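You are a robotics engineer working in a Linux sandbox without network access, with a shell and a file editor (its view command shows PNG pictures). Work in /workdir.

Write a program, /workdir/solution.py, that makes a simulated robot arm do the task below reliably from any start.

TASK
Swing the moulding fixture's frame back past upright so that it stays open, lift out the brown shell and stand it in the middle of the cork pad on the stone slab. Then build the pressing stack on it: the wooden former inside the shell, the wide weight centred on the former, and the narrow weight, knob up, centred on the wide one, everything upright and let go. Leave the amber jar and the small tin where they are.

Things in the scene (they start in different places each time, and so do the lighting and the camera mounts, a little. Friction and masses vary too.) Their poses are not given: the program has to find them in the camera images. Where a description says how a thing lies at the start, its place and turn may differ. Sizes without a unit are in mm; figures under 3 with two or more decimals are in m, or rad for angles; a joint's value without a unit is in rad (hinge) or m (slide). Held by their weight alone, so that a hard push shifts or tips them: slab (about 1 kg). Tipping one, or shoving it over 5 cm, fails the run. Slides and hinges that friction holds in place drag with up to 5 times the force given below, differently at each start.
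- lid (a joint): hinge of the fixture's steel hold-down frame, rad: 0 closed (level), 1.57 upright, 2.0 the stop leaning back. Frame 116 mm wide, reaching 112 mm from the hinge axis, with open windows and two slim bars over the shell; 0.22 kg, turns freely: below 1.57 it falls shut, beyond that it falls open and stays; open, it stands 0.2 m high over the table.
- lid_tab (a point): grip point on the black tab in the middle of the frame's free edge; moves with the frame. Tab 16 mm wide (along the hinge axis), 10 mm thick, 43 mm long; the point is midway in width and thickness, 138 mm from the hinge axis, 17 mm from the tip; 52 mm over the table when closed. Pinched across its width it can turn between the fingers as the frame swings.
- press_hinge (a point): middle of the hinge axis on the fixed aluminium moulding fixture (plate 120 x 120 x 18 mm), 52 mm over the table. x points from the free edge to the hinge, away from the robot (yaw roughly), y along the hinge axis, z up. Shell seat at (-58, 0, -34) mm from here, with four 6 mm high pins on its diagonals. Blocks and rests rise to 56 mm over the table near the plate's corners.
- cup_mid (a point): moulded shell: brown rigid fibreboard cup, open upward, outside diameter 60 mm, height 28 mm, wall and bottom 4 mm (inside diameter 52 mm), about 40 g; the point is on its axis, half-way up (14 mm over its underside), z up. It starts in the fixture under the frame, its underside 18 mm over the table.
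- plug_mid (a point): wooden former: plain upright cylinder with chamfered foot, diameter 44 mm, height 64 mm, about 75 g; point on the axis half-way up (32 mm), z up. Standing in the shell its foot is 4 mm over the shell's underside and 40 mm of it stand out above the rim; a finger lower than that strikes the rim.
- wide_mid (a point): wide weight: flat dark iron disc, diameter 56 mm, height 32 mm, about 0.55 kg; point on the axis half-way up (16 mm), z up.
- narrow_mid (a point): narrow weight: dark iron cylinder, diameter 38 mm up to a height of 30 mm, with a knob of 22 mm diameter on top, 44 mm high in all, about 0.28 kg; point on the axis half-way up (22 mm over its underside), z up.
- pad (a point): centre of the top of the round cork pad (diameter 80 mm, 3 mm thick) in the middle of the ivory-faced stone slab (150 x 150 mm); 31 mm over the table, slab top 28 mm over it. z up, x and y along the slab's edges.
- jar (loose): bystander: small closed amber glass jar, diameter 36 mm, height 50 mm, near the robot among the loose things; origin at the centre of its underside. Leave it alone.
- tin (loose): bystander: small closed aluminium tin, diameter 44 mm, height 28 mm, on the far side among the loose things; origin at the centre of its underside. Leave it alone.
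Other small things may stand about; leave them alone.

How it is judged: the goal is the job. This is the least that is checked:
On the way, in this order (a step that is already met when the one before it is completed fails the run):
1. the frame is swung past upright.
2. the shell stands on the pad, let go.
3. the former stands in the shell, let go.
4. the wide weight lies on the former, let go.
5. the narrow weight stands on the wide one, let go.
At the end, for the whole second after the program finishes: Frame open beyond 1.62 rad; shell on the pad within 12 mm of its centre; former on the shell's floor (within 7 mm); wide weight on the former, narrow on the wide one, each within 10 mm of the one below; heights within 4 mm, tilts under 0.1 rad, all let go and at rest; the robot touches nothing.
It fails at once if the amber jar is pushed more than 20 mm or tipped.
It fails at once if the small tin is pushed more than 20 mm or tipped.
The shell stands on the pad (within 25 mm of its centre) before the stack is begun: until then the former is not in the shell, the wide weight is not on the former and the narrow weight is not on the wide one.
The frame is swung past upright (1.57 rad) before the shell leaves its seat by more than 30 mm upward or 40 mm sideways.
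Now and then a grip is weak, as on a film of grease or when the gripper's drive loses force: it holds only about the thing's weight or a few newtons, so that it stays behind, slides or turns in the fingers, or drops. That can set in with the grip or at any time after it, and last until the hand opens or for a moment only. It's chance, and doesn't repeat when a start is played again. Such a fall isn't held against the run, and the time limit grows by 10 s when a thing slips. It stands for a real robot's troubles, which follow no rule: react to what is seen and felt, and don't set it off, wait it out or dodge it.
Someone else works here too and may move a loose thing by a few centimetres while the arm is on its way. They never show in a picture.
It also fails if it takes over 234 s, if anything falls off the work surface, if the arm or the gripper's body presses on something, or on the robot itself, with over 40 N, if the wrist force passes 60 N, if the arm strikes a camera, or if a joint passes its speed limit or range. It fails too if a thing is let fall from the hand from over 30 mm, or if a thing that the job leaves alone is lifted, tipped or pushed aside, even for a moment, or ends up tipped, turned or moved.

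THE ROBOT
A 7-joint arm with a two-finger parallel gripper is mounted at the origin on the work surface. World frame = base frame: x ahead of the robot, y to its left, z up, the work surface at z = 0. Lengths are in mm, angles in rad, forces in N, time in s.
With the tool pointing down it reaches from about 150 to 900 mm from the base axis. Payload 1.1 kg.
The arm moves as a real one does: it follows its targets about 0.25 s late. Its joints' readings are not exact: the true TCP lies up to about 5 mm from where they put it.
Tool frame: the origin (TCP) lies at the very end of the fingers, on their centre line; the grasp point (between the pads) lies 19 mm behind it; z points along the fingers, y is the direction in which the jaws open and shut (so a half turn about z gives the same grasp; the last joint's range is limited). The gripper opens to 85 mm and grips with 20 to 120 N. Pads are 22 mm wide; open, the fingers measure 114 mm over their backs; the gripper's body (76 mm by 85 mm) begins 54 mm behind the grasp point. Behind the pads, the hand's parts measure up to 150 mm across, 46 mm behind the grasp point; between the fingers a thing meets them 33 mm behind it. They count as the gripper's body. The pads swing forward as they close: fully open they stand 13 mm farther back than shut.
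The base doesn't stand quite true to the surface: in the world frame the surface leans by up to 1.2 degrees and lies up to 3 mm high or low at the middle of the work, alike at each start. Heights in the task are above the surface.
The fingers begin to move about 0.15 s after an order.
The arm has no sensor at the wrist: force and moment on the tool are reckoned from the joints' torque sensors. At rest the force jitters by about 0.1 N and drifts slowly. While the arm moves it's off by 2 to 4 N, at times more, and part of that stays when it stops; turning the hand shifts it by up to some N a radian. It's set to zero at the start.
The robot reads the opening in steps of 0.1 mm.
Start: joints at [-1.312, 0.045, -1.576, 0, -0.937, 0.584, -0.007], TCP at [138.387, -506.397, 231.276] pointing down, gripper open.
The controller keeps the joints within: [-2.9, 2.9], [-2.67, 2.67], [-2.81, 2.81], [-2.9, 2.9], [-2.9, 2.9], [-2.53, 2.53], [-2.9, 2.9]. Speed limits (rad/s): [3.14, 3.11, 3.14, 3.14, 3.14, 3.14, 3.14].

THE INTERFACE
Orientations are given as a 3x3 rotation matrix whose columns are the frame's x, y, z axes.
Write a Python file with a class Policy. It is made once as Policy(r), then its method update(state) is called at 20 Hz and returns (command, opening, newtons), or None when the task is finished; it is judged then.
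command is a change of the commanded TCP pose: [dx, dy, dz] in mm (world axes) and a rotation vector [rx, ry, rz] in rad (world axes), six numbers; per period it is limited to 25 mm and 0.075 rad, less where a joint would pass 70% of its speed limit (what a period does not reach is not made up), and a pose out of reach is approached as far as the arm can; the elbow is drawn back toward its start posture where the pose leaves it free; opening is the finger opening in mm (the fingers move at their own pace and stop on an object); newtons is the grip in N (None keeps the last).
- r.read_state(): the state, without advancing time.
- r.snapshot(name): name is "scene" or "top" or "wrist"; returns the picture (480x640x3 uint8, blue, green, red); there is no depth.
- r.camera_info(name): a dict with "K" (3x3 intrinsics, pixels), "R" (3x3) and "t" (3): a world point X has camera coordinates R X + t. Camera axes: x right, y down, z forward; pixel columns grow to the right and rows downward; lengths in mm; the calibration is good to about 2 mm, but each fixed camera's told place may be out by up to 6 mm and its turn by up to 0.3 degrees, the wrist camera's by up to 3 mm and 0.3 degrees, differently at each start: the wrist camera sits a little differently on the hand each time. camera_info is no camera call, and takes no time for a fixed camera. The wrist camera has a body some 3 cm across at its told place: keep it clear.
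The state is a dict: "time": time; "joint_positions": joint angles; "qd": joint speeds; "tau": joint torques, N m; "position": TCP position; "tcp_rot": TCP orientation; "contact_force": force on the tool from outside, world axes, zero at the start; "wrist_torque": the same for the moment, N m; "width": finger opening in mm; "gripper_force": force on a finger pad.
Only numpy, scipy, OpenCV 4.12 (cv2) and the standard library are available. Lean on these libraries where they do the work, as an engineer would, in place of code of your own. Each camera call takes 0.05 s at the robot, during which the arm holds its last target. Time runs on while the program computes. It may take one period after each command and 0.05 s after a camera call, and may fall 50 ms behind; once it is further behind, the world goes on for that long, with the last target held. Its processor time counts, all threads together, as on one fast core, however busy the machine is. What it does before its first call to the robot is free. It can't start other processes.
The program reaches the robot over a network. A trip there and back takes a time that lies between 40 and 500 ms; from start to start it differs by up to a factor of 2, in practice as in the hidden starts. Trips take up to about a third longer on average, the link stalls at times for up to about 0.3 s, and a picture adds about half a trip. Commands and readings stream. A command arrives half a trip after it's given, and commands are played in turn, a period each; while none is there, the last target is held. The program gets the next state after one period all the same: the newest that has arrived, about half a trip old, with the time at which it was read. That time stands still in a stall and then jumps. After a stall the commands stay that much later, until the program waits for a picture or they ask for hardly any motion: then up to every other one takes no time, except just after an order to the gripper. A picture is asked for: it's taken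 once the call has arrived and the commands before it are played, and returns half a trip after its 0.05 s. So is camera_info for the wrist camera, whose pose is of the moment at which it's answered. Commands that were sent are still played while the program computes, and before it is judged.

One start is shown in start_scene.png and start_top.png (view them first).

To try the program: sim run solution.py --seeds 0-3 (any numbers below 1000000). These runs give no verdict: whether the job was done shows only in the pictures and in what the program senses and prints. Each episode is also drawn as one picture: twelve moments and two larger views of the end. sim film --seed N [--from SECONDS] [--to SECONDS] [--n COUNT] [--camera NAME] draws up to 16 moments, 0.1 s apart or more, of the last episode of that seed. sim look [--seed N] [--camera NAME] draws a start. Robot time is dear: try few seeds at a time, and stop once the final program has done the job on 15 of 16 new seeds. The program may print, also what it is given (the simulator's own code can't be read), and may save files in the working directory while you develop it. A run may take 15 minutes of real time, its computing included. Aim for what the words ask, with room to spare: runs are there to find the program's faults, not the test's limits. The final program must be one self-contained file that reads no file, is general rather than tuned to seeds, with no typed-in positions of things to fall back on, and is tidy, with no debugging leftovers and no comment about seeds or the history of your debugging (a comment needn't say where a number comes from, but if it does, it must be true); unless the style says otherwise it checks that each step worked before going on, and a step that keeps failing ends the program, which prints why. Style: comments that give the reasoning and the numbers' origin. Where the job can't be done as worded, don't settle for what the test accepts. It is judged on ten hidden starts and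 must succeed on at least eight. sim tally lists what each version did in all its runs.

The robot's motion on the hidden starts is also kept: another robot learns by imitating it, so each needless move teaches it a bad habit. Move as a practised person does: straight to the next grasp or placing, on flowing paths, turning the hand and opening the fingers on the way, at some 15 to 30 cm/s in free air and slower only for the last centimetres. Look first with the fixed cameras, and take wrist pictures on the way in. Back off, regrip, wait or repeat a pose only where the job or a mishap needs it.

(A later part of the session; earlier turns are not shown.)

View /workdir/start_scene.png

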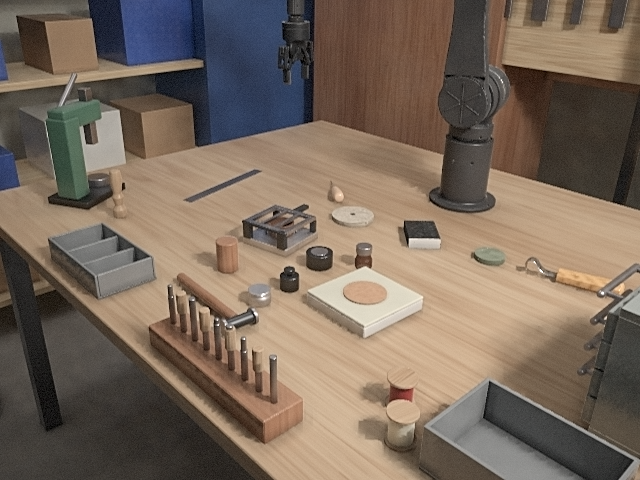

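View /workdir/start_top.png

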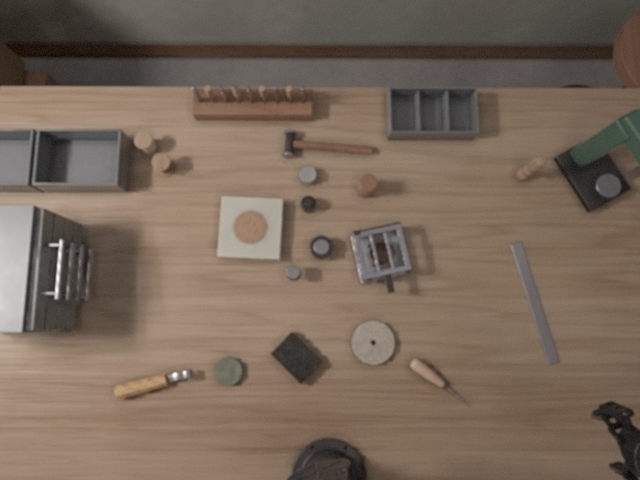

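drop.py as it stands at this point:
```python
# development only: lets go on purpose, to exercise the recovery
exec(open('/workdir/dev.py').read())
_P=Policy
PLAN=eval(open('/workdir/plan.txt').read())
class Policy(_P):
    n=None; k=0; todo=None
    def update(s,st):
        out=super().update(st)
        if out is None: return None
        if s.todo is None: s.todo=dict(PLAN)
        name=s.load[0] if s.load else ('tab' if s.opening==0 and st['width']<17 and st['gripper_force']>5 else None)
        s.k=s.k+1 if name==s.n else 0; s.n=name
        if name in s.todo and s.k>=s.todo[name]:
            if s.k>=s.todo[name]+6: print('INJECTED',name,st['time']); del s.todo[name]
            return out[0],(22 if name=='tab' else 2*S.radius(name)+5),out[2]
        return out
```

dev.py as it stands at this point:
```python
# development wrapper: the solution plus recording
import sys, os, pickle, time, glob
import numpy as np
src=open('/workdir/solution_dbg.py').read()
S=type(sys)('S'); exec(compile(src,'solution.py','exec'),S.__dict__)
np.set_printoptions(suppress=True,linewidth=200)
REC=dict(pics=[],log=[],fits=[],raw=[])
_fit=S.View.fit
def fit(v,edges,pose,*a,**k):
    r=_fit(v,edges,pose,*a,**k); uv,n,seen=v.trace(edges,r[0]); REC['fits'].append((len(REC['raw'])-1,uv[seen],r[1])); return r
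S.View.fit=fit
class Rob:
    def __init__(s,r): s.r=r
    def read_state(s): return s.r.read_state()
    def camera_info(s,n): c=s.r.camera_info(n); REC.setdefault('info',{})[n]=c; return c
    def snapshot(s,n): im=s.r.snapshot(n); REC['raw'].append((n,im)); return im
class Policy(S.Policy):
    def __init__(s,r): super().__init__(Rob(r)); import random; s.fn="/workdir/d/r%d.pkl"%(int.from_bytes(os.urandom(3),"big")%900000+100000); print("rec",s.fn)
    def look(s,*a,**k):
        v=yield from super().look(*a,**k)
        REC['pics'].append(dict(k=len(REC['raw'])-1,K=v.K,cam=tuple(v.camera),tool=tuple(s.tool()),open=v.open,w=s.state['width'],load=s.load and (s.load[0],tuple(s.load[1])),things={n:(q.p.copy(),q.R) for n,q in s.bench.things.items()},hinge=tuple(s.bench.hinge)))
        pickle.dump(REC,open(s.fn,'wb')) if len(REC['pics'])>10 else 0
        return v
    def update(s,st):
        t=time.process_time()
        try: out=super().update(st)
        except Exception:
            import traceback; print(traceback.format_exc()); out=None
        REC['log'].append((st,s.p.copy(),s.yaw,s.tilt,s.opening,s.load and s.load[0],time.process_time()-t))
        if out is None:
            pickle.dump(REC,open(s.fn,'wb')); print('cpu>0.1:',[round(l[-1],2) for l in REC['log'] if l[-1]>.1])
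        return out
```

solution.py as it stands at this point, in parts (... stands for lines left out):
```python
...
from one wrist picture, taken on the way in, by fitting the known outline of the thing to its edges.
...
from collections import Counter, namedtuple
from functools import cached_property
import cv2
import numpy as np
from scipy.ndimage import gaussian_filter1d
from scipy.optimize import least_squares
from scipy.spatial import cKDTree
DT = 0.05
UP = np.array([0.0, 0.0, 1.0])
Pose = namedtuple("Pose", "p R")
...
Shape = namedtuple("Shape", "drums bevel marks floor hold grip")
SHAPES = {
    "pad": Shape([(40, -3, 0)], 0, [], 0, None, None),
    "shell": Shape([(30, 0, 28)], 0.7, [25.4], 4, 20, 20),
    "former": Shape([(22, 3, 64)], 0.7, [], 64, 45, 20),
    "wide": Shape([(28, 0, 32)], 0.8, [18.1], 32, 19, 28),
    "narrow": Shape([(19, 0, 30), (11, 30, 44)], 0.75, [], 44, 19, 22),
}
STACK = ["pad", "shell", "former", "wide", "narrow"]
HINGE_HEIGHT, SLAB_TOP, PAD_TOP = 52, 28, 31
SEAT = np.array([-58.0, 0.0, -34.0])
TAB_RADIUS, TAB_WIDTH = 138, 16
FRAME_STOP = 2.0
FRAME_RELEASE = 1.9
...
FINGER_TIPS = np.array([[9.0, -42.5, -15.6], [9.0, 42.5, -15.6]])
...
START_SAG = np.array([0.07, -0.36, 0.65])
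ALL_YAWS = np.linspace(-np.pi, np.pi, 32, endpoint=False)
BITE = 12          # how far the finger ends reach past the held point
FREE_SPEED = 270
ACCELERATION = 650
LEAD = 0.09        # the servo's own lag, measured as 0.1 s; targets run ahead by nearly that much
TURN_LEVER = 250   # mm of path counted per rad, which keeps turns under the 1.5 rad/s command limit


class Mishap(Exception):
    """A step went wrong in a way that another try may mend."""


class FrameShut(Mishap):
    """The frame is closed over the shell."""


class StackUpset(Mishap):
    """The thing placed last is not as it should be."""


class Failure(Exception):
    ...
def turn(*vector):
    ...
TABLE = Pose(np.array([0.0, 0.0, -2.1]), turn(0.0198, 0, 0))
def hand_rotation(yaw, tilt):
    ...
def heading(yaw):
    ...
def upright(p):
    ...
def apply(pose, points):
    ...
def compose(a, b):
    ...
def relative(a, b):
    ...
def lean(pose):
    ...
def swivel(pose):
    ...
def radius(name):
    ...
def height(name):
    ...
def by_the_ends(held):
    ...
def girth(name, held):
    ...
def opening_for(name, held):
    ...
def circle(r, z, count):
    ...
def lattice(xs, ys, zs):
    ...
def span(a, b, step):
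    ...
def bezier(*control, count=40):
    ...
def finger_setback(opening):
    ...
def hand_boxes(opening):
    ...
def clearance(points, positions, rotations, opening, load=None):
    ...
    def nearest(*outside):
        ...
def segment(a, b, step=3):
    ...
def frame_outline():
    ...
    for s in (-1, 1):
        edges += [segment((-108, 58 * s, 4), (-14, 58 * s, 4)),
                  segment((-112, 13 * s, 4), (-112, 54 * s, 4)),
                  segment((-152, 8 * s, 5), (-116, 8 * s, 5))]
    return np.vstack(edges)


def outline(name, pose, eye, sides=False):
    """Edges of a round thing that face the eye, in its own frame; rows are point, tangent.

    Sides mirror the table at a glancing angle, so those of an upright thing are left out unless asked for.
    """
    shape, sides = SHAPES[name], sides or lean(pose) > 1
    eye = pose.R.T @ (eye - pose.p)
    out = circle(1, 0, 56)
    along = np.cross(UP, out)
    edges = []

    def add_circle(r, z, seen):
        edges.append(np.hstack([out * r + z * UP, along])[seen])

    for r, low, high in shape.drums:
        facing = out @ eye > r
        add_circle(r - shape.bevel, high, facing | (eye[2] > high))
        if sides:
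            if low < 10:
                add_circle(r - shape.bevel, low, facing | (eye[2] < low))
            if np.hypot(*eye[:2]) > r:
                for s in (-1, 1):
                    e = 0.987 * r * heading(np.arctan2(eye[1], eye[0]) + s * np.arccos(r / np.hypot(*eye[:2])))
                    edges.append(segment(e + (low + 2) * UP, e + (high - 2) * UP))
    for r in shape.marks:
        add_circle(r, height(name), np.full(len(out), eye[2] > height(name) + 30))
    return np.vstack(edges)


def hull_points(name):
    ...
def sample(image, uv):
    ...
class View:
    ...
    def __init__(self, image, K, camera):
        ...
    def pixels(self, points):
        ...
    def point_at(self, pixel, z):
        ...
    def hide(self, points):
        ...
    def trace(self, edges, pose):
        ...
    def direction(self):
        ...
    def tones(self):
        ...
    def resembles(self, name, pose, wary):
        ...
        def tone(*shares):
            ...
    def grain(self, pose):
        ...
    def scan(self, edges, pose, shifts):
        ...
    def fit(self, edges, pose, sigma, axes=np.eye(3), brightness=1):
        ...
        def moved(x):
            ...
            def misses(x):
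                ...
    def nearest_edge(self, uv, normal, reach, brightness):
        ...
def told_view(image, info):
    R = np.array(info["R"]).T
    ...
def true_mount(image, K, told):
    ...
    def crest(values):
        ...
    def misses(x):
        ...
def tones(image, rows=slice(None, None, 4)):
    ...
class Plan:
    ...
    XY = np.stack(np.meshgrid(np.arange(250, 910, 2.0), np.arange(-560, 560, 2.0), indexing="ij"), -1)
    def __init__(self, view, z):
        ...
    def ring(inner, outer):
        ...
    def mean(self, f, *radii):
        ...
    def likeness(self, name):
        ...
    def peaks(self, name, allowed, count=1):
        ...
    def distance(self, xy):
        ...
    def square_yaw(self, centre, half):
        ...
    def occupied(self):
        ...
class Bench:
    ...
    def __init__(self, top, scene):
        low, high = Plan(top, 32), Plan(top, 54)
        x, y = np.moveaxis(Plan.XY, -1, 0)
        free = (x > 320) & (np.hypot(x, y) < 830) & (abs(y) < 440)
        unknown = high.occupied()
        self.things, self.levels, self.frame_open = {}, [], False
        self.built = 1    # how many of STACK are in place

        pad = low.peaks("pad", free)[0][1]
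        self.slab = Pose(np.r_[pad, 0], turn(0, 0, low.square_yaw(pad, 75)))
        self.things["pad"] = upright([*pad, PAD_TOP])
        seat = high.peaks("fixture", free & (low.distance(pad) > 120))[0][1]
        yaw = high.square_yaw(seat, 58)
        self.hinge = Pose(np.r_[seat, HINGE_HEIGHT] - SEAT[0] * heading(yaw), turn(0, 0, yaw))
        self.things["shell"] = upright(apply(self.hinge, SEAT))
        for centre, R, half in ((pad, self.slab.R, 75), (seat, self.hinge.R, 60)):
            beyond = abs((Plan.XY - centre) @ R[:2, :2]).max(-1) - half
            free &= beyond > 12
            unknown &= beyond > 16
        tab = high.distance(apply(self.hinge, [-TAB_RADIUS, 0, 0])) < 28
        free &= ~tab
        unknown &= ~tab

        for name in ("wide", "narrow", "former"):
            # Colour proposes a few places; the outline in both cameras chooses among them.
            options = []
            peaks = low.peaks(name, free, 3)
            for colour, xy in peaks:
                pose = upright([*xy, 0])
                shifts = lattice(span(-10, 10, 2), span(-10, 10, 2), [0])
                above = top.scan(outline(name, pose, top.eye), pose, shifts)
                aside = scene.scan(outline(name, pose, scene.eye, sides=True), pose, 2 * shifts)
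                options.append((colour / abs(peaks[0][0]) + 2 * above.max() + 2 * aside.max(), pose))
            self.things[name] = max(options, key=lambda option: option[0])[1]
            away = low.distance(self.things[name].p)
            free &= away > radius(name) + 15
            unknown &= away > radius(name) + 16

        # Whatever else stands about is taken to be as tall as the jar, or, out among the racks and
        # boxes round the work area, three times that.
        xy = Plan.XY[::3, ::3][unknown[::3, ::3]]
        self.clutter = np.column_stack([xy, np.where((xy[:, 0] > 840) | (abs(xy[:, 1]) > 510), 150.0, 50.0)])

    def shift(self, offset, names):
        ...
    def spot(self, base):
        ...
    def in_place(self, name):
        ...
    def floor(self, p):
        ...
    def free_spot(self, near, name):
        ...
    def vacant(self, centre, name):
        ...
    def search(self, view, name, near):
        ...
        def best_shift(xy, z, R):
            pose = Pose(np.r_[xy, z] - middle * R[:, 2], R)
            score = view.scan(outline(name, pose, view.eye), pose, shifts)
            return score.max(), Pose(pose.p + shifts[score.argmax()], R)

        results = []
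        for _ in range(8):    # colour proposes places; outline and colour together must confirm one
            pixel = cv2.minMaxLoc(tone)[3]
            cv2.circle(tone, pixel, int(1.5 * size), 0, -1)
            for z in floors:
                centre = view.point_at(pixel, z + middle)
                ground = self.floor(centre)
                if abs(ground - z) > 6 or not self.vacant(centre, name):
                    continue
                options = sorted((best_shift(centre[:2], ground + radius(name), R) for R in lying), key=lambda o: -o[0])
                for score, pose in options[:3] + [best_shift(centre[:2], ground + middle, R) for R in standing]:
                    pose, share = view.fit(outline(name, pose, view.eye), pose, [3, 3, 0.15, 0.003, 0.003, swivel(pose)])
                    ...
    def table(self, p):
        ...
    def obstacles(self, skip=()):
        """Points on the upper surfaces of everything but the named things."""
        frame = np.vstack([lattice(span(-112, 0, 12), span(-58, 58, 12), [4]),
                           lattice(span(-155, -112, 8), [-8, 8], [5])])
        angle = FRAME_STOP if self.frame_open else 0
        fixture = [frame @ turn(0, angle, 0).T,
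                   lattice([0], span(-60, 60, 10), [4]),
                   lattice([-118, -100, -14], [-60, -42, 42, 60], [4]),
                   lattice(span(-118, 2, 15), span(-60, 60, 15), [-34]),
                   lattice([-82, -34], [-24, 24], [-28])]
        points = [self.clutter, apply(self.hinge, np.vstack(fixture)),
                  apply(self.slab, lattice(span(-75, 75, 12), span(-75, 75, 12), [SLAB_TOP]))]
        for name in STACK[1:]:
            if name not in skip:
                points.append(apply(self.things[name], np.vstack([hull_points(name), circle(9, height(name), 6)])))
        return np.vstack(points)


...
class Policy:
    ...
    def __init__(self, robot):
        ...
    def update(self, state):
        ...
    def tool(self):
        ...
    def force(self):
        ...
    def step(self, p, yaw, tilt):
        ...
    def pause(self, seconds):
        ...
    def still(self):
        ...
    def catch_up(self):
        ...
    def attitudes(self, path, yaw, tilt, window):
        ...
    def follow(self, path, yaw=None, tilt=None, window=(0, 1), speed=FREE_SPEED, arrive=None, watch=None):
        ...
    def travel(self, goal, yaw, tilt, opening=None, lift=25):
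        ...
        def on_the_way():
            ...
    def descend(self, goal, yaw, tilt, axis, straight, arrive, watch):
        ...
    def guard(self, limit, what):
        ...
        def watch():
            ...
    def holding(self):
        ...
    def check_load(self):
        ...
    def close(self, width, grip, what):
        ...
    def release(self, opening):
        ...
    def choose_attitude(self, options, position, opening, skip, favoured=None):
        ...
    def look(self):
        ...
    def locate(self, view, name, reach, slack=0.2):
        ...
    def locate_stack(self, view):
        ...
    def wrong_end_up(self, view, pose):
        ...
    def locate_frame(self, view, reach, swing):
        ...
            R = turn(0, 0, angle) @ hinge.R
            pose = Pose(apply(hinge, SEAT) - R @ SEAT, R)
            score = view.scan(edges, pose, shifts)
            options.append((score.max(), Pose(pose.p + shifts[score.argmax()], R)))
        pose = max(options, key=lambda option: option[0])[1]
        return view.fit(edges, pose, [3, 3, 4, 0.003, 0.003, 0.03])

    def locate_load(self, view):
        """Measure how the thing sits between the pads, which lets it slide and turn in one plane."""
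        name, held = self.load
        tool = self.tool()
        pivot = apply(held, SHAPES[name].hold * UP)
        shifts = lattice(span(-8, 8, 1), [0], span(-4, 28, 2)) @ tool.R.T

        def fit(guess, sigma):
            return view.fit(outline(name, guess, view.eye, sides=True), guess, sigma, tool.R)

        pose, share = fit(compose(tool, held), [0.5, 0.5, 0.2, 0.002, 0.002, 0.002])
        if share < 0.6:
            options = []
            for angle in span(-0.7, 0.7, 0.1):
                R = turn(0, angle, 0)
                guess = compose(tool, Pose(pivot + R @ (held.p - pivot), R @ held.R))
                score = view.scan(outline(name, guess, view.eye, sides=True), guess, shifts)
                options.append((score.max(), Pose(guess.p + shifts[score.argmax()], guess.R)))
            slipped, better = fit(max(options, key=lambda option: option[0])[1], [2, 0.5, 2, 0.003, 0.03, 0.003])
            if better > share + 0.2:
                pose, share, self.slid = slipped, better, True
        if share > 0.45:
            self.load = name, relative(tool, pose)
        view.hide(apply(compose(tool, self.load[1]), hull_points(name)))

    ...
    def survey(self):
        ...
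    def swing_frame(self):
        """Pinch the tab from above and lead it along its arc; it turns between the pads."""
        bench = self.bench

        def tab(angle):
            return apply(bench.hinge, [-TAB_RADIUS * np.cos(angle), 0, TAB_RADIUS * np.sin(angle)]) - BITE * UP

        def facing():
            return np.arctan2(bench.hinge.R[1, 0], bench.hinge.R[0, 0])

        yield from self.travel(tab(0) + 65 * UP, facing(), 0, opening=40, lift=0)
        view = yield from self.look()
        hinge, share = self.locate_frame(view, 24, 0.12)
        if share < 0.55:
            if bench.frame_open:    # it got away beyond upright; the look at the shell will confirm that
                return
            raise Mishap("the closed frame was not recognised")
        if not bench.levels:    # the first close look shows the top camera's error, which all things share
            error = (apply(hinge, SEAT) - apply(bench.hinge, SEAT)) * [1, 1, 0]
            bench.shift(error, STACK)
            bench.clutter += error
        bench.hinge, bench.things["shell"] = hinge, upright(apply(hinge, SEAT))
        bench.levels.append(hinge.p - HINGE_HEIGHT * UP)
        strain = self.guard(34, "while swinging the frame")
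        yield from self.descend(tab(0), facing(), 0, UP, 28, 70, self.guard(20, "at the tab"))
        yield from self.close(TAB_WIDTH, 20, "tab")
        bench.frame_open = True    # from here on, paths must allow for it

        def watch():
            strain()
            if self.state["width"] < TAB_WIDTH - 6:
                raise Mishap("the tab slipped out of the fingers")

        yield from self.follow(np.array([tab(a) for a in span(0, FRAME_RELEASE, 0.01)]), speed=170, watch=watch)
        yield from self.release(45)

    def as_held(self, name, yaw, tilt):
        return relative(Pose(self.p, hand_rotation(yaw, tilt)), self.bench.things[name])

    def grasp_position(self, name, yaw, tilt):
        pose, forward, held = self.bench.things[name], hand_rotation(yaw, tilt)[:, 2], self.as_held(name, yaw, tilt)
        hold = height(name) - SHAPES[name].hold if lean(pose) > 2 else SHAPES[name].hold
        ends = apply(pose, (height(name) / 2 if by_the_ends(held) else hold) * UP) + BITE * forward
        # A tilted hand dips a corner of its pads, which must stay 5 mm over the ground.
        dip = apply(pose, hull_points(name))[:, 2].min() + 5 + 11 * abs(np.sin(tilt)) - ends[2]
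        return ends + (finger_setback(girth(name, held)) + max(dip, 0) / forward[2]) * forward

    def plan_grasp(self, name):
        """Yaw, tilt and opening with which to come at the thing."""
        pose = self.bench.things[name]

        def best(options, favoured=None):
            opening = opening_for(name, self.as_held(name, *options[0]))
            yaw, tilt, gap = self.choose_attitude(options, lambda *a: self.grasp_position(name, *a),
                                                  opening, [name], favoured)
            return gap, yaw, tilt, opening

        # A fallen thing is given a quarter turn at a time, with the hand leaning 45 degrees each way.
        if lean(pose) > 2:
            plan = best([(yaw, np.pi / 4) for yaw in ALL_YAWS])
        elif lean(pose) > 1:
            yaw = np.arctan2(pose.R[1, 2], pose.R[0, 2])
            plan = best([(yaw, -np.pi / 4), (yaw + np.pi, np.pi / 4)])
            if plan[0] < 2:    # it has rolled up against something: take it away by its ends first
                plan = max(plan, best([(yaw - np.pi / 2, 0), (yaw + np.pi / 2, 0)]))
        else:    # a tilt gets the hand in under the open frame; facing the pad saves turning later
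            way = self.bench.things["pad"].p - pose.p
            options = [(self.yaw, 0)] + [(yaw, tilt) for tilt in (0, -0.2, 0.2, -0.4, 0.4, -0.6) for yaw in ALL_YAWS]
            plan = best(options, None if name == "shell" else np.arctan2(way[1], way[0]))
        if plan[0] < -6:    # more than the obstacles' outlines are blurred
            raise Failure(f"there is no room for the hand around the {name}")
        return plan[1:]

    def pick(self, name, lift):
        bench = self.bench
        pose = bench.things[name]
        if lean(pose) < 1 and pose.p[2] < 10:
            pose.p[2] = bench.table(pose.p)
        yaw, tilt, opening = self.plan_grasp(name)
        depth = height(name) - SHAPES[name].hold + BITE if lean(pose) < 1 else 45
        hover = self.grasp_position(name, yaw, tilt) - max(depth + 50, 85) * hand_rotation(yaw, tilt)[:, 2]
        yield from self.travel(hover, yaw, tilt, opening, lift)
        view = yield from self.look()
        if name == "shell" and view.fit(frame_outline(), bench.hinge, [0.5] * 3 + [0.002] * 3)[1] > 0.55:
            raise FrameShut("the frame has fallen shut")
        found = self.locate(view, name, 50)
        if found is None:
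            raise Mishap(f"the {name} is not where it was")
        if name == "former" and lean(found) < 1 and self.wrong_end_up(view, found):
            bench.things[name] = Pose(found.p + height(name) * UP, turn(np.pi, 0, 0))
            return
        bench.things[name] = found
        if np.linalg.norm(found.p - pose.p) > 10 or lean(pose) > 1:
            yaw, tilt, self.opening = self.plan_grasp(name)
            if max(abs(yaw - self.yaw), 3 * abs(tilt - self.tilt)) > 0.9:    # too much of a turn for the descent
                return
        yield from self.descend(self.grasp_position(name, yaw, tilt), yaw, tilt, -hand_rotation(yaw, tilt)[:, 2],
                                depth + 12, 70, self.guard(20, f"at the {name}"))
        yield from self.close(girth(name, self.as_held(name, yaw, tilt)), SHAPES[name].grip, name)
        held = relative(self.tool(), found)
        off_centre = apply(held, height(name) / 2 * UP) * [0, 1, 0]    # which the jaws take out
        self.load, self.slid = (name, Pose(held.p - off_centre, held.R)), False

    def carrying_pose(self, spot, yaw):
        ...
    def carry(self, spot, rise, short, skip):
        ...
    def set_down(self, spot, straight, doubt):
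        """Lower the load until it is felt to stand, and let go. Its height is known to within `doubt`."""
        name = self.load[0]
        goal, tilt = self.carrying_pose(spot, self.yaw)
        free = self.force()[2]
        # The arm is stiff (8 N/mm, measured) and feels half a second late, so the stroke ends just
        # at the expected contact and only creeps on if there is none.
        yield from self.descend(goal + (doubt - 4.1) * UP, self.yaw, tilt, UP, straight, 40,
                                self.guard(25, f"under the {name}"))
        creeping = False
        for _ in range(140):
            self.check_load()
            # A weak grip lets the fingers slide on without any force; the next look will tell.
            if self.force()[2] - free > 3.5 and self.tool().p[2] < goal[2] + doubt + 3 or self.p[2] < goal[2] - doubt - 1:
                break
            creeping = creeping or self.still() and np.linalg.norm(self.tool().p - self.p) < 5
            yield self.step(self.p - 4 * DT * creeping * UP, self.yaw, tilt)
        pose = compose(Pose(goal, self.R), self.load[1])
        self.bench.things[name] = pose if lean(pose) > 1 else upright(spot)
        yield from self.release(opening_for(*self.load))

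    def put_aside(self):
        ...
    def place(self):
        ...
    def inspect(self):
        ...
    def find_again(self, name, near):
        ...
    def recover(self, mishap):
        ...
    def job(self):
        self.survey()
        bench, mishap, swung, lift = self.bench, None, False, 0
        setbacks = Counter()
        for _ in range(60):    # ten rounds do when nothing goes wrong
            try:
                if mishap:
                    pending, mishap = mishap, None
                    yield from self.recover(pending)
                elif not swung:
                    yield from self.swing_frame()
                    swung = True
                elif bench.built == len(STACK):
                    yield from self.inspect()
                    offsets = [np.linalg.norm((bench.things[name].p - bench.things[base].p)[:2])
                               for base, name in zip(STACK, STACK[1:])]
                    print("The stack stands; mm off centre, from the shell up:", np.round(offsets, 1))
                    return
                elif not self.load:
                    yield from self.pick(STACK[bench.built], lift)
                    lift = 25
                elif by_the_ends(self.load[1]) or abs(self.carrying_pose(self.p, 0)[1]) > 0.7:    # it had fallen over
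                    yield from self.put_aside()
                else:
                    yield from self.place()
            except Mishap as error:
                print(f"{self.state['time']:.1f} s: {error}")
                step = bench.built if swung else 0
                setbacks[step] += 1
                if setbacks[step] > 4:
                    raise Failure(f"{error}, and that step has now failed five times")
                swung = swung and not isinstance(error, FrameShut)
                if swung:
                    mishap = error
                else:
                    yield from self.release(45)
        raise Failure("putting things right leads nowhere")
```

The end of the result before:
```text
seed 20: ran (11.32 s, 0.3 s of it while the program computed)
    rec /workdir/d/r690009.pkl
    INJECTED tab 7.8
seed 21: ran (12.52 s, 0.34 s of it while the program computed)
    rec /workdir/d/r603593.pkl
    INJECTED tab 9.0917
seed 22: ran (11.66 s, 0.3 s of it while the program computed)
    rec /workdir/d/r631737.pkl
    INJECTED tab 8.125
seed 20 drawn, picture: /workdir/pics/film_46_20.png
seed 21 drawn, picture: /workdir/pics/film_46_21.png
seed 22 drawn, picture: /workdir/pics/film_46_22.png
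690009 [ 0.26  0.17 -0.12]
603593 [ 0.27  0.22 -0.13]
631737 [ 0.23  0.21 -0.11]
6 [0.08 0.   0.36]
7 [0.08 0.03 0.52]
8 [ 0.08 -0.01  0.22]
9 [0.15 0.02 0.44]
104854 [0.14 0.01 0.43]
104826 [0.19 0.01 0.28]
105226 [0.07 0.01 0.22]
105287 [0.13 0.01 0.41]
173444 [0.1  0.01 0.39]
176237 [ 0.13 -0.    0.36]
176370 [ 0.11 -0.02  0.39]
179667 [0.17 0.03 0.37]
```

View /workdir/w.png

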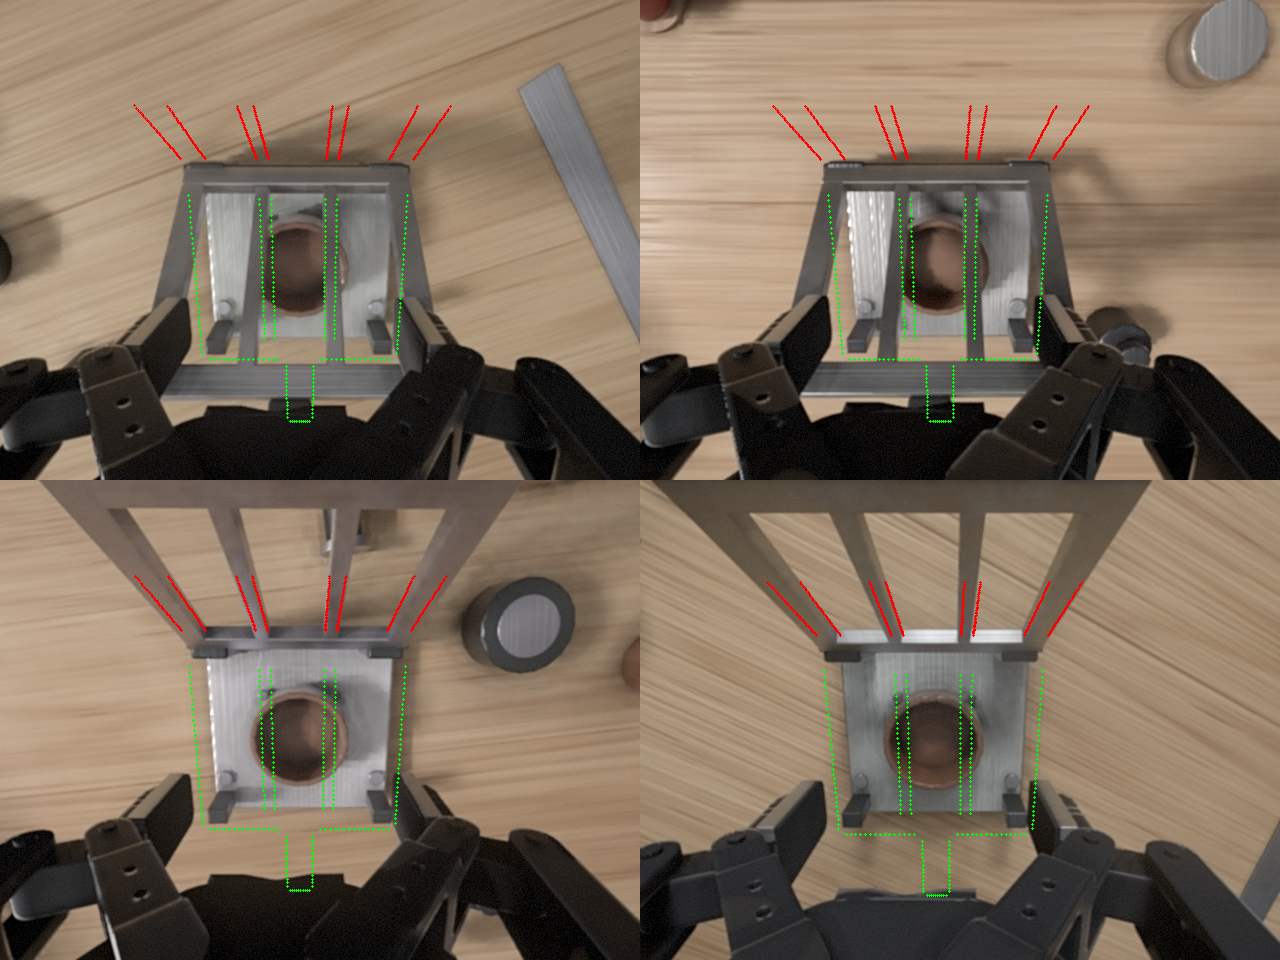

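```bash
cd /workdir; sim film --seed 21 --from 8.6 --to 12.4 --n 12 --camera scene | tee o3.txt; cp $(sed 's/.*: //' o3.txt) s.png
```

View /workdir/s.png

```text
picture: /workdir/pics/part_1_21.png
```

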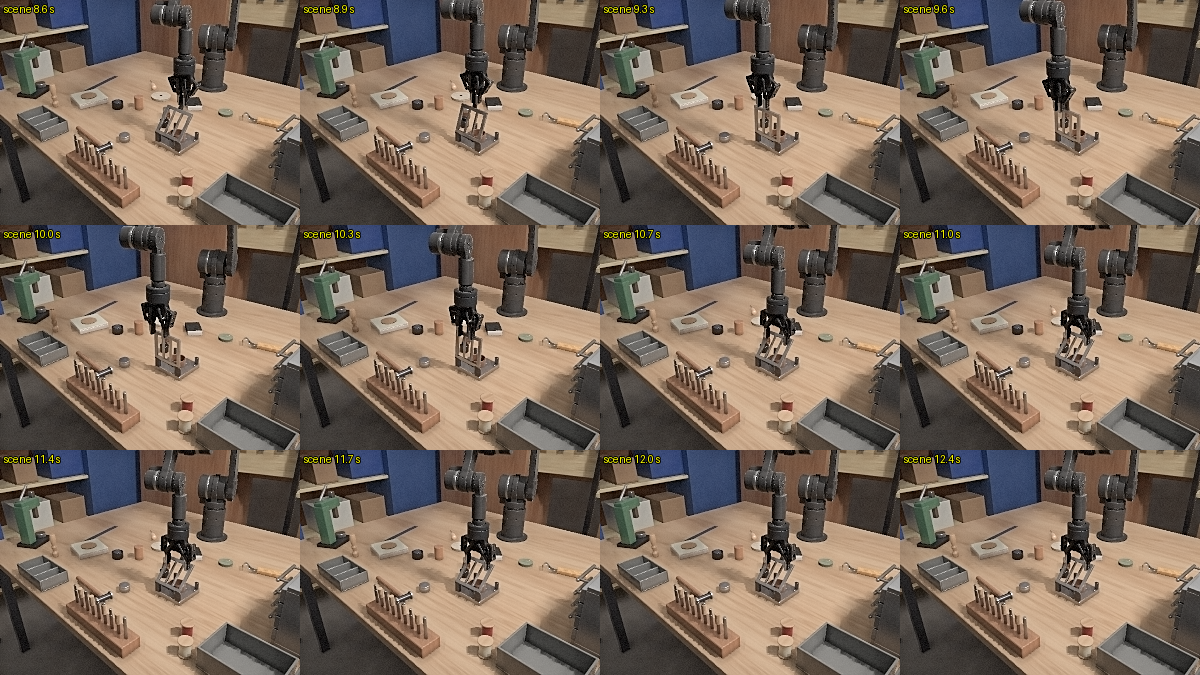

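```bash
cd /workdir; python3 - <<'E'
for f in ('solution.py','solution_dbg.py'):
    s=open(f).read()
    def rep(a,b):
        global s
        assert s.count(a)==1,(f,s.count(a),a)
        s=s.replace(a,b)
    rep('''def outline(name, pose''','''def rails_outline():
    """Edges of the frame's side rails and bars near the hinge, which show best when it is open."""
    return np.vstack([segment((-60, s * y, 0), (-12, s * y, 0), 1.5) for s in (-1, 1) for y in (14.5, 20.5, 46, 58)])


def outline(name, pose''')
    rep('''        if name == "shell" and view.fit(frame_outline(), bench.hinge, [0.5] * 3 + [0.002] * 3)[1] > 0.55:
            raise FrameShut("the frame has fallen shut")
''','''        if not bench.frame_seen_open:
            self.confirm_open(view)
''')
    rep('''    def locate_load(self''','''    def confirm_open(self, view):
        """The rails must show where the stop puts them (measured: over 0.2 if so, under 0 if not)."""
        hinge = self.bench.hinge
        at_stop = Pose(hinge.p, hinge.R @ turn(0, FRAME_STOP, 0))
        if view.scan(rails_outline(), at_stop, lattice(span(-3, 3, 1), span(-3, 3, 1), [0])).max() < 0.1:
            raise FrameShut("the frame has not stayed open")
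        self.bench.frame_seen_open = True

    def locate_load(self''')
    rep('"""The frame is closed over the shell."""','"""The frame is not leaning on its stop."""')
    rep("        self.things, self.levels, self.frame_open = {}, [], False\n","        self.things, self.levels = {}, []\n        self.frame_swung = self.frame_seen_open = False\n")
    s=s.replace("frame_open","frame_swung")
    rep("facing(), 0, opening=40, lift=0)","facing(), 0, opening=40, lift=40 if bench.frame_swung else 0)")
    rep('''speed=170, watch=watch)
        yield from self.release(45)''','''speed=170, watch=watch)
        for _ in range(30):    # the readings trail the targets: see the tab still held beyond upright
            watch()
            if relative(bench.hinge, self.tool()).p[0] > -TAB_RADIUS * np.cos(1.65):
                break
            yield np.zeros(6)
        yield from self.release(45)''')
    rep('''                    yield from self.release(45)
        raise''','''                    yield from self.release(45)
                    yield from self.pause(1.2)    # from near upright the frame is slow to fall
        raise''')
    rep('''                    pose, share = view.fit(outline(name, pose, view.eye), pose, [3, 3, 0.15, 0.003, 0.003, swivel(pose)])''','''                    sigma = [3, 3, 0.15, 0.003, 0.003, swivel(pose)]
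                    pose, share = view.fit(outline(name, pose, view.eye), pose, sigma)''')
    rep('''            if self.force()[2] - free > 3.5 and self.tool().p[2] < goal[2] + doubt + 3 or self.p[2] < goal[2] - doubt - 1:''','''            felt = self.force()[2] - free > 3.5 and self.tool().p[2] < goal[2] + doubt + 3
            if felt or self.p[2] < goal[2] - doubt - 1:''')
    open(f,'w').write(s)
E
python3 -m pyflakes solution.py; sim run drop.py --seeds 20-21 | grep -v -E "DBG (look|travel|mount|closed|stack|load)" | cut -c1-150
```

```text
seed 20: ran (86.38 s, 2.48 s of it while the program computed)
  peaks (forces smoothed over 0.04 s; joint_speed as a share of its limit): {'wrist_N': 14.66, 'joint_speed': 0.23}; upsets: ['slab was moved 26 mm at
  printed:
    rec /workdir/d/r502621.pkl
    DBG frame [ 546.9 -306.1   52.1] [5.9 0.4 0.1] 0.91
    INJECTED tab 7.775
    DBG attitude -0.35 0.0 gap 17.9
    9.9 s: the frame has not stayed open
    DBG frame [ 545.4 -305.7   51.3] [-1.5  0.4 -0.9] 0.93
    DBG attitude -0.35 0.0 gap 18.0
    DBG locate shell [ 490.1 -284.2   17.7] moved [-0.8  1.3  0.3] 0.72 0.67 True
    DBG attitude 0.79 0.01 gap inf
    INJECTED shell 20.7
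    21.2 s: the shell slipped out of the fingers
    DBG search shell 1.26 [ 490. -286.   18.] [0. 0. 1.]
    DBG attitude -0.2 0.0 gap 16.1
    DBG locate shell [ 488.8 -283.9   17.8] moved [-0.8  2.   0.3] 0.55 0.67 True
    DBG attitude 0.79 0.0 gap inf
    DBG slipped? [-0.1 -0.  -2.4] [0.065 0.001 0.002] 0.77
    DBG locate pad [476.4 290.3  32.4] moved [-0.1  0.3  1.6] 1.0 0.74 True
    DBG touched shell True 4.1 [0.24 0.16 1.06]
    DBG attitude 1.18 0.0 gap 30.3
    DBG locate former [637.5 -23.9   0.3] moved [-8.9  2.1 -0.1] 0.64 0.42 True
    DBG attitude 1.18 0.0 gap inf
    INJECTED former 39.0417
    40.1 s: the former slipped out of the fingers
    DBG search former 1.13 [510. 190.   1.] [-0. -0.  1.]
    DBG search former 1.1 [510. 190.   1.] [-0. -0.  1.]
    DBG search former 1.08 [510. 190.   1.] [-0.  0.  1.]
    DBG search former 0.98 [510. 190.   1.] [-0.  0.  1.]
    DBG attitude 1.18 0.0 gap 35.0
    DBG locate former [508.6 191.2   0.8] moved [-1.   1.1 -0. ] 0.55 0.47 True
    DBG attitude 1.18 0.0 gap inf
    DBG locate shell [476.6 290.8  32.7] moved [0.2 0.5 0.3] 0.73 0.48 True
    DBG touched former True 4.5 [ 0.06 -0.29 -0.44]
    DBG attitude 1.18 0.0 gap 50.7
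    DBG locate wide [566.1 -65.    0.4] moved [-0.3  1.   0.1] 0.92 0.65 True
    DBG attitude 1.18 0.0 gap inf
    DBG locate former [477.5 290.2  36.4] moved [ 1.  -0.3 -0.1] 0.8 0.62 True
    DBG touched wide True 5.4 [ 0.28  0.12 -0.46]
    DBG attitude 1.18 0.0 gap 28.9
    DBG locate narrow [ 454.5 -105.     0.3] moved [-1.9  3.   0.1] 0.65 0.48 True
    DBG attitude 1.18 0.0 gap inf
    INJECTED narrow 63.7333
    64.3 s: the narrow slipped out of the fingers
    DBG search narrow 1.3 [ 452. -106.    0.] [0. 0. 1.]
    DBG attitude 1.18 0.0 gap 24.8
    DBG locate narrow [ 449.8 -101.     0.4] moved [-2.2  5.   0.1] 0.68 0.47 True
    DBG attitude 1.18 0.0 gap inf
    DBG locate wide [478.7 291.1 100.7] moved [1.7 0.7 0.2] 0.97 0.73 True
    DBG touched narrow True 4.7 [ 0.17  0.05 -0.83]
    DBG bare 0.6339285714285714
    DBG locate narrow [479.  291.7 132.6] moved [1.2 0.9 0. ] 0.69 0.34 True
    The stack stands; mm off centre, from the shell up: [0.3 0.5 0.9 0.7]
    cpu>0.1: [0.31, 0.12, 0.13, 0.53, 0.66, 0.12, 0.13, 0.11, 0.1, 0.38, 0.16, 0.17, 0.2]
seed 21: stopped at 214.04 s: the program stopped with an error, or used up its computing time (214.04 s, 8.03 s of it while the program computed)
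  peaks (forces smoothed over 0.04 s; joint_speed as a share of its limit): {'wrist_N': 15.59, 'joint_speed': 0.67}
  printed:
    rec /workdir/d/r851980.pkl
    DBG frame [633.  233.7  52.2] [-1.  -6.8  0.2] 0.93
    INJECTED tab 9.0583
    DBG attitude -0.01 0.0 gap 17.5
    11.1 s: the frame has not stayed open
    DBG frame [632.2 233.9  50.5] [-0.7  0.2 -1.6] 0.96
    DBG attitude -0.0 0.0 gap 17.8
    DBG locate shell [573.1 235.1  17. ] moved [-1.1  1.   0.4] 0.62 0.64 True
    DBG attitude -0.79 0.01 gap 45.4
    INJECTED shell 21.7833
    22.3 s: the shell slipped out of the fingers
    DBG search shell 1.3 [574. 235.  17.] [-0. -0.  1.]
    DBG search shell 0.92 [574. 211.  45.] [-0.  0. -1.]
    DBG attitude -0.2 0.0 gap 15.7
    DBG locate shell [571.2 235.4  16.9] moved [-2.3  0.6  0.2] 0.53 0.64 True
    DBG attitude -0.79 0.0 gap 45.3
    DBG slipped? [ 0.4 -0.1 -3. ] [0.068 0.    0.002] 0.82
    DBG locate pad [ 583.1 -348.2   30.4] moved [ 0.  -2.3 -0.1] 1.0 0.76 True
    DBG touched shell True 3.5 [ 0.03 -0.32  1.2 ]
    DBG attitude -0.79 0.0 gap 63.0
    DBG locate former [468.8 -93.9  -0.7] moved [-2.3  4.  -0.1] 0.77 0.47 True
    DBG attitude -0.79 0.0 gap inf
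    INJECTED former 39.2083
    40.0 s: the former slipped out of the fingers
    DBG search former 1.19 [ 464. -208.   21.] [-0.72  0.69 -0.  ]
    DBG search former 1.14 [ 416. -161.   21.] [ 0.72 -0.69  0.  ]
    DBG search former 1.03 [ 464. -208.   21.] [-0.72  0.69 -0.  ]
    DBG attitude -0.77 0.79 gap 4.8
    DBG locate former [ 459.3 -202.6   21.5] moved [-4.7  5.2  0.1] 0.86 0.39 True
    DBG attitude -0.76 0.79 gap 0.0
    DBG attitude -2.33 0.0 gap 28.7
    DBG attitude -0.76 0.79 gap 0.0
    DBG attitude -2.33 0.0 gap 28.7
    DBG locate former [ 463.4 -207.3   21.7] moved [ 4.1 -4.7  0.2] 0.78 0.41 True
    DBG attitude -0.77 0.79 gap 4.4
    DBG attitude -0.77 0.79 gap 4.4
    DBG locate former [ 459.3 -203.2   21.8] moved [-4.1  4.1  0.1] 0.79 0.41 True
    DBG attitude -0.77 0.79 gap 0.3
    DBG attitude 0.8 0.0 gap 29.1
    DBG attitude -0.77 0.79 gap 0.3
    DBG attitude 0.8 0.0 gap 29.1
    DBG locate former [ 463.9 -209.5   21.9] moved [ 4.6 -6.3  0.1] 0.59 0.4 True
    DBG attitude -0.76 0.79 gap 5.9
    DBG attitude -0.76 0.79 gap 5.9
    DBG locate former [ 458.4 -202.7   21.9] moved [-5.5  6.8  0. ] 0.72 0.4 True
    DBG attitude -0.76 0.79 gap -0.3
    DBG attitude 0.81 0.0 gap 28.1
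    DBG attitude -0.76 0.79 gap -0.3
    DBG attitude 0.81 0.0 gap 28.1
    DBG locate former [ 463.5 -208.9   22. ] moved [ 5.1 -6.2  0.1] 0.64 0.37 True
    DBG attitude -0.76 0.79 gap 5.6
    DBG attitude -0.76 0.79 gap 5.6
    DBG locate former [ 458.6 -202.7   22.1] moved [-4.9  6.2  0.1] 0.67 0.43 True
    DBG attitude -0.76 0.79 gap -0.0
    DBG attitude 0.81 0.0 gap 28.3
    DBG attitude -0.76 0.79 gap -0.0
    DBG attitude 0.81 0.0 gap 28.3
    DBG locate former [ 463.6 -209.5   22.1] moved [ 4.9 -6.8  0. ] 0.61 0.39 True
    DBG attitude -0.76 0.79 gap 5.8
    DBG attitude -0.76 0.79 gap 5.8
    DBG locate former [ 459.  -202.7   22.1] moved [-4.5  6.7 -0. ] 0.67 0.43 True
    DBG attitude -0.76 0.79 gap 0.3
    DBG attitude -2.33 0.0 gap 28.7
    DBG attitude -0.76 0.79 gap 0.3
    DBG attitude -2.33 0.0 gap 28.7
    DBG locate former [ 462.5 -207.2   22.2] moved [ 3.4 -4.4  0.2] 0.85 0.41 True
    DBG attitude -0.77 0.79 gap 4.2
    DBG attitude -0.77 0.79 gap 4.2
    DBG locate former [ 459.6 -202.6   22.3] moved [-2.9  4.6  0. ] 0.64 0.41 True
    DBG attitude -0.76 0.79 gap 0.5
    DBG attitude -2.33 0.0 gap 29.0
    DBG attitude -0.76 0.79 gap 0.5
    DBG attitude -2.33 0.0 gap 29.0
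    DBG locate former [ 463.4 -207.5   22.4] moved [ 3.8 -4.9  0.1] 0.8 0.41 True
    DBG attitude -0.76 0.79 gap 4.9
    DBG attitude -0.76 0.79 gap 4.9
    DBG locate former [ 459.4 -203.    22.4] moved [-4.   4.5  0. ] 0.83 0.4 True
    DBG attitude -0.77 0.79 gap 0.7
    DBG attitude 0.8 0.0 gap 29.2
    DBG attitude -0.77 0.79 gap 0.7
    DBG attitude 0.8 0.0 gap 29.2
    DBG locate former [ 463.8 -209.3   22.5] moved [ 4.4 -6.3  0.1] 0.6 0.4 True
    DBG attitude -0.76 0.79 gap 6.1
    DBG attitude -0.76 0.79 gap 6.1
    DBG locate former [ 458.6 -202.7   22.5] moved [-5.2  6.6 -0. ] 0.7 0.4 True
    DBG attitude -0.76 0.79 gap 0.2
    DBG attitude -2.33 0.0 gap 28.4
    DBG attitude -0.76 0.79 gap 0.2
    DBG attitude -2.33 0.0 gap 28.4
    DBG locate former [ 462.7 -207.2   22.6] moved [ 4.1 -4.5  0.2] 0.82 0.42 True
    DBG attitude -0.76 0.79 gap 4.6
    DBG attitude -0.76 0.79 gap 4.6
    DBG locate former [ 459.2 -202.5   22.7] moved [-3.5  4.7  0. ] 0.79 0.39 True
    DBG attitude -0.77 0.79 gap 0.5
    DBG attitude 0.81 0.0 gap 28.9
    DBG attitude -0.77 0.79 gap 0.5
    DBG attitude 0.81 0.0 gap 28.9
    DBG locate former [ 464.1 -209.4   22.8] moved [ 4.8 -6.8  0.1] 0.55 0.38 True
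    DBG attitude -0.76 0.79 gap 6.5
    DBG attitude -0.76 0.79 gap 6.5
    DBG locate former [ 458.1 -202.5   22.8] moved [-6.   6.9  0. ] 0.73 0.4 True
    DBG attitude -0.76 0.79 gap 0.0
    DBG attitude 0.81 0.0 gap 28.0
    DBG attitude -0.76 0.79 gap 0.0
    DBG attitude 0.81 0.0 gap 28.0
    DBG locate former [ 463.8 -208.8   22.9] moved [ 5.7 -6.3  0.1] 0.63 0.39 True
    DBG attitude -0.76 0.79 gap 6.2
    DBG attitude -0.76 0.79 gap 6.2
    DBG locate former [ 458.3 -202.5   22.9] moved [-5.5  6.3  0. ] 0.63 0.41 True
    DBG attitude -0.76 0.79 gap 0.2
    DBG attitude 0.81 0.0 gap 28.1
    DBG attitude -0.76 0.79 gap 0.2
    DBG attitude 0.81 0.0 gap 28.1
    DBG locate former [ 463.6 -208.7   23. ] moved [ 5.3 -6.2  0.1] 0.62 0.39 True
    DBG attitude -0.76 0.79 gap 6.1
    DBG attitude -0.76 0.79 gap 6.1
    DBG locate former [ 458.2 -202.4   23.1] moved [-5.4  6.3  0. ] 0.66 0.41 True
    DBG attitude -0.76 0.79 gap 0.2
    DBG attitude 0.81 0.0 gap 28.1
    DBG attitude -0.76 0.79 gap 0.2
    DBG attitude 0.81 0.0 gap 28.1
    DBG locate former [ 463.6 -208.7   23.2] moved [ 5.4 -6.3  0.1] 0.61 0.38 True
    DBG attitude -0.76 0.79 gap 6.2
    DBG attitude -0.76 0.79 gap 6.2Traceback (most recent call last):
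      File "/workdir/drop.py", line 8, in update
        out=super().update(st)
      File "<string>", line 31, in update
    OSError: [Errno 27] File too large
    
    DBG locate former [ 458.3 -202.    23.1] moved [-5.2  6.7 -0. ] 0.72 0.41 True
    DBG attitude -0.76 0.79 gap 0.2
    DBG attitude 0.81 0.0 gap 28.0
    DBG attitude -0.76 0.79 gap 0.2
    DBG attitude 0.81 0.0 gap 28.0
    DBG locate former [ 463.5 -208.6   23.3] moved [ 5.2 -6.6  0.1] 0.62 0.37 True
    DBG attitude -0.76 0.79 gap 6.2
    DBG attitude -0.76 0.79 gap 6.2
    DBG locate former [ 458.3 -202.8   23.3] moved [-5.2  5.8  0. ] 0.69 0.42 True
    DBG attitude -0.77 0.79 gap 0.6
    DBG attitude 0.8 0.0 gap 28.4
    DBG attitude -0.77 0.79 gap 0.6
    DBG attitude 0.8 0.0 gap 28.4
    DBG locate former [ 463.6 -209.    23.3] moved [ 5.3 -6.2  0. ] 0.63 0.39 True
    DBG attitude -0.76 0.79 gap 6.4
    DBG attitude -0.76 0.79 gap 6.4
    DBG locate former [ 458.  -202.6   23.4] moved [-5.7  6.4  0. ] 0.69 0.44 True
    DBG attitude -0.77 0.79 gap 0.3
    DBG attitude 0.8 0.0 gap 28.1
    DBG attitude -0.77 0.79 gap 0.3
    DBG attitude 0.8 0.0 gap 28.1
    DBG locate former [ 463.6 -208.5   23.5] moved [ 5.6 -5.9  0.1] 0.66 0.4 True
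    DBG attitude -0.76 0.79 gap 6.4
    DBG attitude -0.76 0.79 gap 6.4
    DBG locate former [ 458.  -202.4   23.5] moved [-5.6  6.1  0. ] 0.65 0.44 True
    DBG attitude -0.77 0.79 gap 0.4
    DBG attitude 0.81 0.0 gap 28.1
    DBG attitude -0.77 0.79 gap 0.4
    DBG attitude 0.81 0.0 gap 28.1
    DBG locate former [ 463.5 -208.5   23.6] moved [ 5.5 -6.1  0.1] 0.71 0.4 True
    DBG attitude -0.76 0.79 gap 6.3
    DBG attitude -0.76 0.79 gap 6.3
    DBG locate former [ 457.9 -202.7   23.6] moved [-5.6  5.9  0. ] 0.68 0.45 True
    DBG attitude -0.77 0.79 gap 0.4
    DBG attitude 0.8 0.0 gap 28.1
    DBG attitude -0.77 0.79 gap 0.4
    DBG attitude 0.8 0.0 gap 28.1
    DBG locate former [ 463.5 -208.6   23.8] moved [ 5.6 -6.   0.1] 0.56 0.39 True
    DBG attitude -0.76 0.79 gap 6.4
    DBG attitude -0.76 0.79 gap 6.4
    DBG locate former [ 457.7 -202.5   23.8] moved [-5.8  6.2  0. ] 0.69 0.45 True
    DBG attitude -0.77 0.79 gap 0.4
    DBG attitude 0.8 0.0 gap 28.0
    DBG attitude -0.77 0.79 gap 0.4
    DBG attitude 0.8 0.0 gap 28.0
    DBG locate former [ 463.4 -208.3   23.9] moved [ 5.7 -5.8  0.1] 0.62 0.4 True
    DBG attitude -0.76 0.79 gap 6.3
    DBG attitude -0.76 0.79 gap 6.3
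    DBG locate former [ 458.  -202.6   23.9] moved [-5.4  5.7 -0. ] 0.69 0.45 True
    DBG attitude -0.77 0.79 gap 0.6
    DBG attitude 0.8 0.0 gap 28.2
    DBG attitude -0.77 0.79 gap 0.6
    DBG attitude 0.8 0.0 gap 28.2
    DBG locate former [ 463.6 -208.3   24. ] moved [ 5.6 -5.7  0.1] 0.63 0.39 True
    DBG attitude -0.76 0.79 gap 6.5
    DBG attitude -0.76 0.79 gap 6.5
    DBG locate former [ 457.9 -202.3   24. ] moved [-5.7  6.   0. ] 0.7 0.46 True
    DBG attitude -0.76 0.79 gap 0.6
    DBG attitude 0.81 0.0 gap 28.1
    DBG attitude -0.76 0.79 gap 0.6
    DBG attitude 0.81 0.0 gap 28.1
    DBG locate former [ 463.7 -208.4   24.1] moved [ 5.8 -6.1  0.1] 0.64 0.41 True
    DBG attitude -0.76 0.79 gap 6.7
    DBG attitude -0.76 0.79 gap 6.7
    Traceback (most recent call last):
      File "<string>", line 26, in update
      File "solution.py", line 669, in update
        return None
               ^^^^
      File "solution.py", line 1238, in job
        yield from self.release(45)
      File "solution.py", line 1084, in pick
        yield from self.descend(self.grasp_position(name, yaw, tilt), yaw, tilt, -hand_rotation(yaw, tilt)[:, 2],
               ^^^^^^^^^^^^^^^^^^^^^^
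      File "<string>", line 22, in look
    OSError: [Errno 27] File too large
seed 20 drawn, picture: /workdir/pics/film_48_20.png
seed 21 drawn, picture: /workdir/pics/film_48_21.png
2 run
```

```bash
cd /workdir; rm -f d/r851980.pkl d/r502621.pkl; python3 - <<'E'
for f in ('solution.py','solution_dbg.py'):
    s=open(f).read()
    def rep(a,b):
        global s
        assert s.count(a)==1,(f,s.count(a),a)
        s=s.replace(a,b)
    rep("def plan_grasp(self, name):","def plan_grasp(self, name, arrived=False):")
    rep('''            if plan[0] < 2:    # it has rolled up against something: take it away by its ends first
''','''            # If it has rolled up against something it is first taken away by its ends. A hand that
            # has arrived keeps to its choice if it can, or it would waver between two near-equal ones.
            if plan[0] < (-3 if arrived else 5) or arrived and abs(self.tilt) < 0.1:
''')
    rep("self.opening = self.plan_grasp(name)","self.opening = self.plan_grasp(name, arrived=True)")
    rep('''            if better > share + 0.2:
''','''            # Highlights on the rims can feign a shift of a few mm, so only a clear one is believed.
            change = relative(compose(tool, held), slipped)
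            if better > share + 0.2 and (np.linalg.norm(change.p) > 4 or lean(change) > 0.09):
''')
    open(f,'w').write(s)
E
sed -i "s/if len(REC\['pics'\])>10 else 0/if 0 else 0/" dev.py
echo "{'tab':30,'shell':3,'former':24}" > plan.txt; sim run drop.py --seeds 21 | grep -v -E "DBG (look|travel|mount|stack|load)" | cut -c1-150 | head -70
```

```text
seed 21: ran (71.94 s, 1.94 s of it while the program computed)
  peaks (forces smoothed over 0.04 s; joint_speed as a share of its limit): {'wrist_N': 16.7, 'joint_speed': 0.34}
  printed:
    rec /workdir/d/r158995.pkl
    DBG frame [632.9 233.7  52.1] [-1.1 -6.9  0.1] 0.93
    DBG closed 15.481 24.508626759052277 [-4.8 -4.1 10.2]
    INJECTED tab 9.0833
    DBG attitude -0.01 0.0 gap 17.5
    11.1 s: the frame has not stayed open
    DBG frame [632.2 233.9  50.5] [-0.7  0.2 -1.6] 0.97
    DBG closed 15.481 24.67125713825226 [-2.5 -7.3 11.5]
    DBG attitude -0.0 0.0 gap 17.9
    DBG locate shell [573.1 235.1  17. ] moved [-1.   0.9  0.4] 0.64 0.65 True
    DBG closed 60.11599999999999 20.22595452144742 [-2.8 -0.2 14.8]
    DBG attitude -0.79 0.01 gap 45.4
    INJECTED shell 21.775
    22.3 s: the shell slipped out of the fingers
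    DBG search shell 1.3 [573. 235.  17.] [-0. -0.  1.]
    DBG attitude -0.2 0.0 gap 15.5
    DBG locate shell [571.1 235.3  16.9] moved [-2.3  0.4  0.2] 0.53 0.64 True
    DBG closed 59.89 20.81144451163709 [-0.1  1.   7.2]
    DBG attitude -0.79 0.0 gap 45.3
    DBG slipped? [ 0.9 -0.1 -3. ] [ 0.069 -0.     0.003] 0.85
    DBG locate pad [ 583.1 -348.2   30.5] moved [ 0.1 -2.3 -0. ] 1.0 0.76 True
    DBG touched shell True 6.3 [ 0.05 -0.22 -0.99]
    DBG attitude -0.79 0.0 gap 63.0
    DBG locate former [468.7 -93.9  -0.7] moved [-2.3  4.1 -0.1] 0.79 0.47 True
    DBG closed 43.504999999999995 21.1856746673584 [-0.   1.2 11.4]
    DBG attitude -0.79 0.0 gap inf
    INJECTED former 39.425
    40.2 s: the former slipped out of the fingers
    DBG search former 0.98 [ 481. -216.   -1.] [-0.  0.  1.]
    DBG search former 0.95 [ 481. -216.   -1.] [-0.  0.  1.]
    DBG attitude 0.2 0.0 gap 20.6
    DBG locate former [ 480.7 -216.5   -0.6] moved [-0.7 -0.4 -0.1] 0.86 0.39 True
    DBG closed 43.392 21.329567803371283 [-1.3  0.4  7.4]
    DBG attitude -0.2 0.0 gap inf
    DBG locate shell [ 585.  -351.6   30.7] moved [ 2.  -3.4  0.2] 0.65 0.58 True
    DBG touched former True 4.4 [-0.16 -0.23 -0.91]
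    DBG attitude -0.39 0.0 gap 27.6
    DBG locate wide [ 533.7 -177.9   -0.8] moved [ 0.7 -2.  -0.2] 0.8 0.72 True
    DBG closed 55.257 29.61474895477295 [-0.6  0.3 17.3]
    DBG attitude -0.39 0.0 gap inf
    DBG locate former [ 584.3 -351.6   34.7] moved [ 0.2 -1.7  0.1] 0.8 0.52 True
    DBG touched wide True 4.5 [-0.02 -0.06 -0.88]
    DBG attitude -1.96 0.0 gap 21.4
    DBG locate narrow [513.3 110.8  -0.6] moved [ 0.3  8.7 -0. ] 0.64 0.53 True
    DBG closed 37.29 22.98261433839798 [ 0.2 -1.2 12.1]
    DBG attitude -1.96 -0.0 gap inf
    DBG locate wide [ 585.6 -351.3   98.6] moved [ 1.4 -0.6 -0.1] 1.0 0.73 True
    DBG touched narrow True 3.5 [-0.21  0.12 -1.59]
    DBG bare 0.6696428571428571
    DBG locate narrow [ 584.8 -351.9  130.6] moved [-0.  -0.9 -0. ] 0.64 0.42 True
    The stack stands; mm off centre, from the shell up: [1.9 0.8 0.8 0.4]
    cpu>0.1: [0.32, 0.11, 0.11, 0.56, 0.81, 0.1]
seed 21 drawn, picture: /workdir/pics/film_49_21.png
1 run
```

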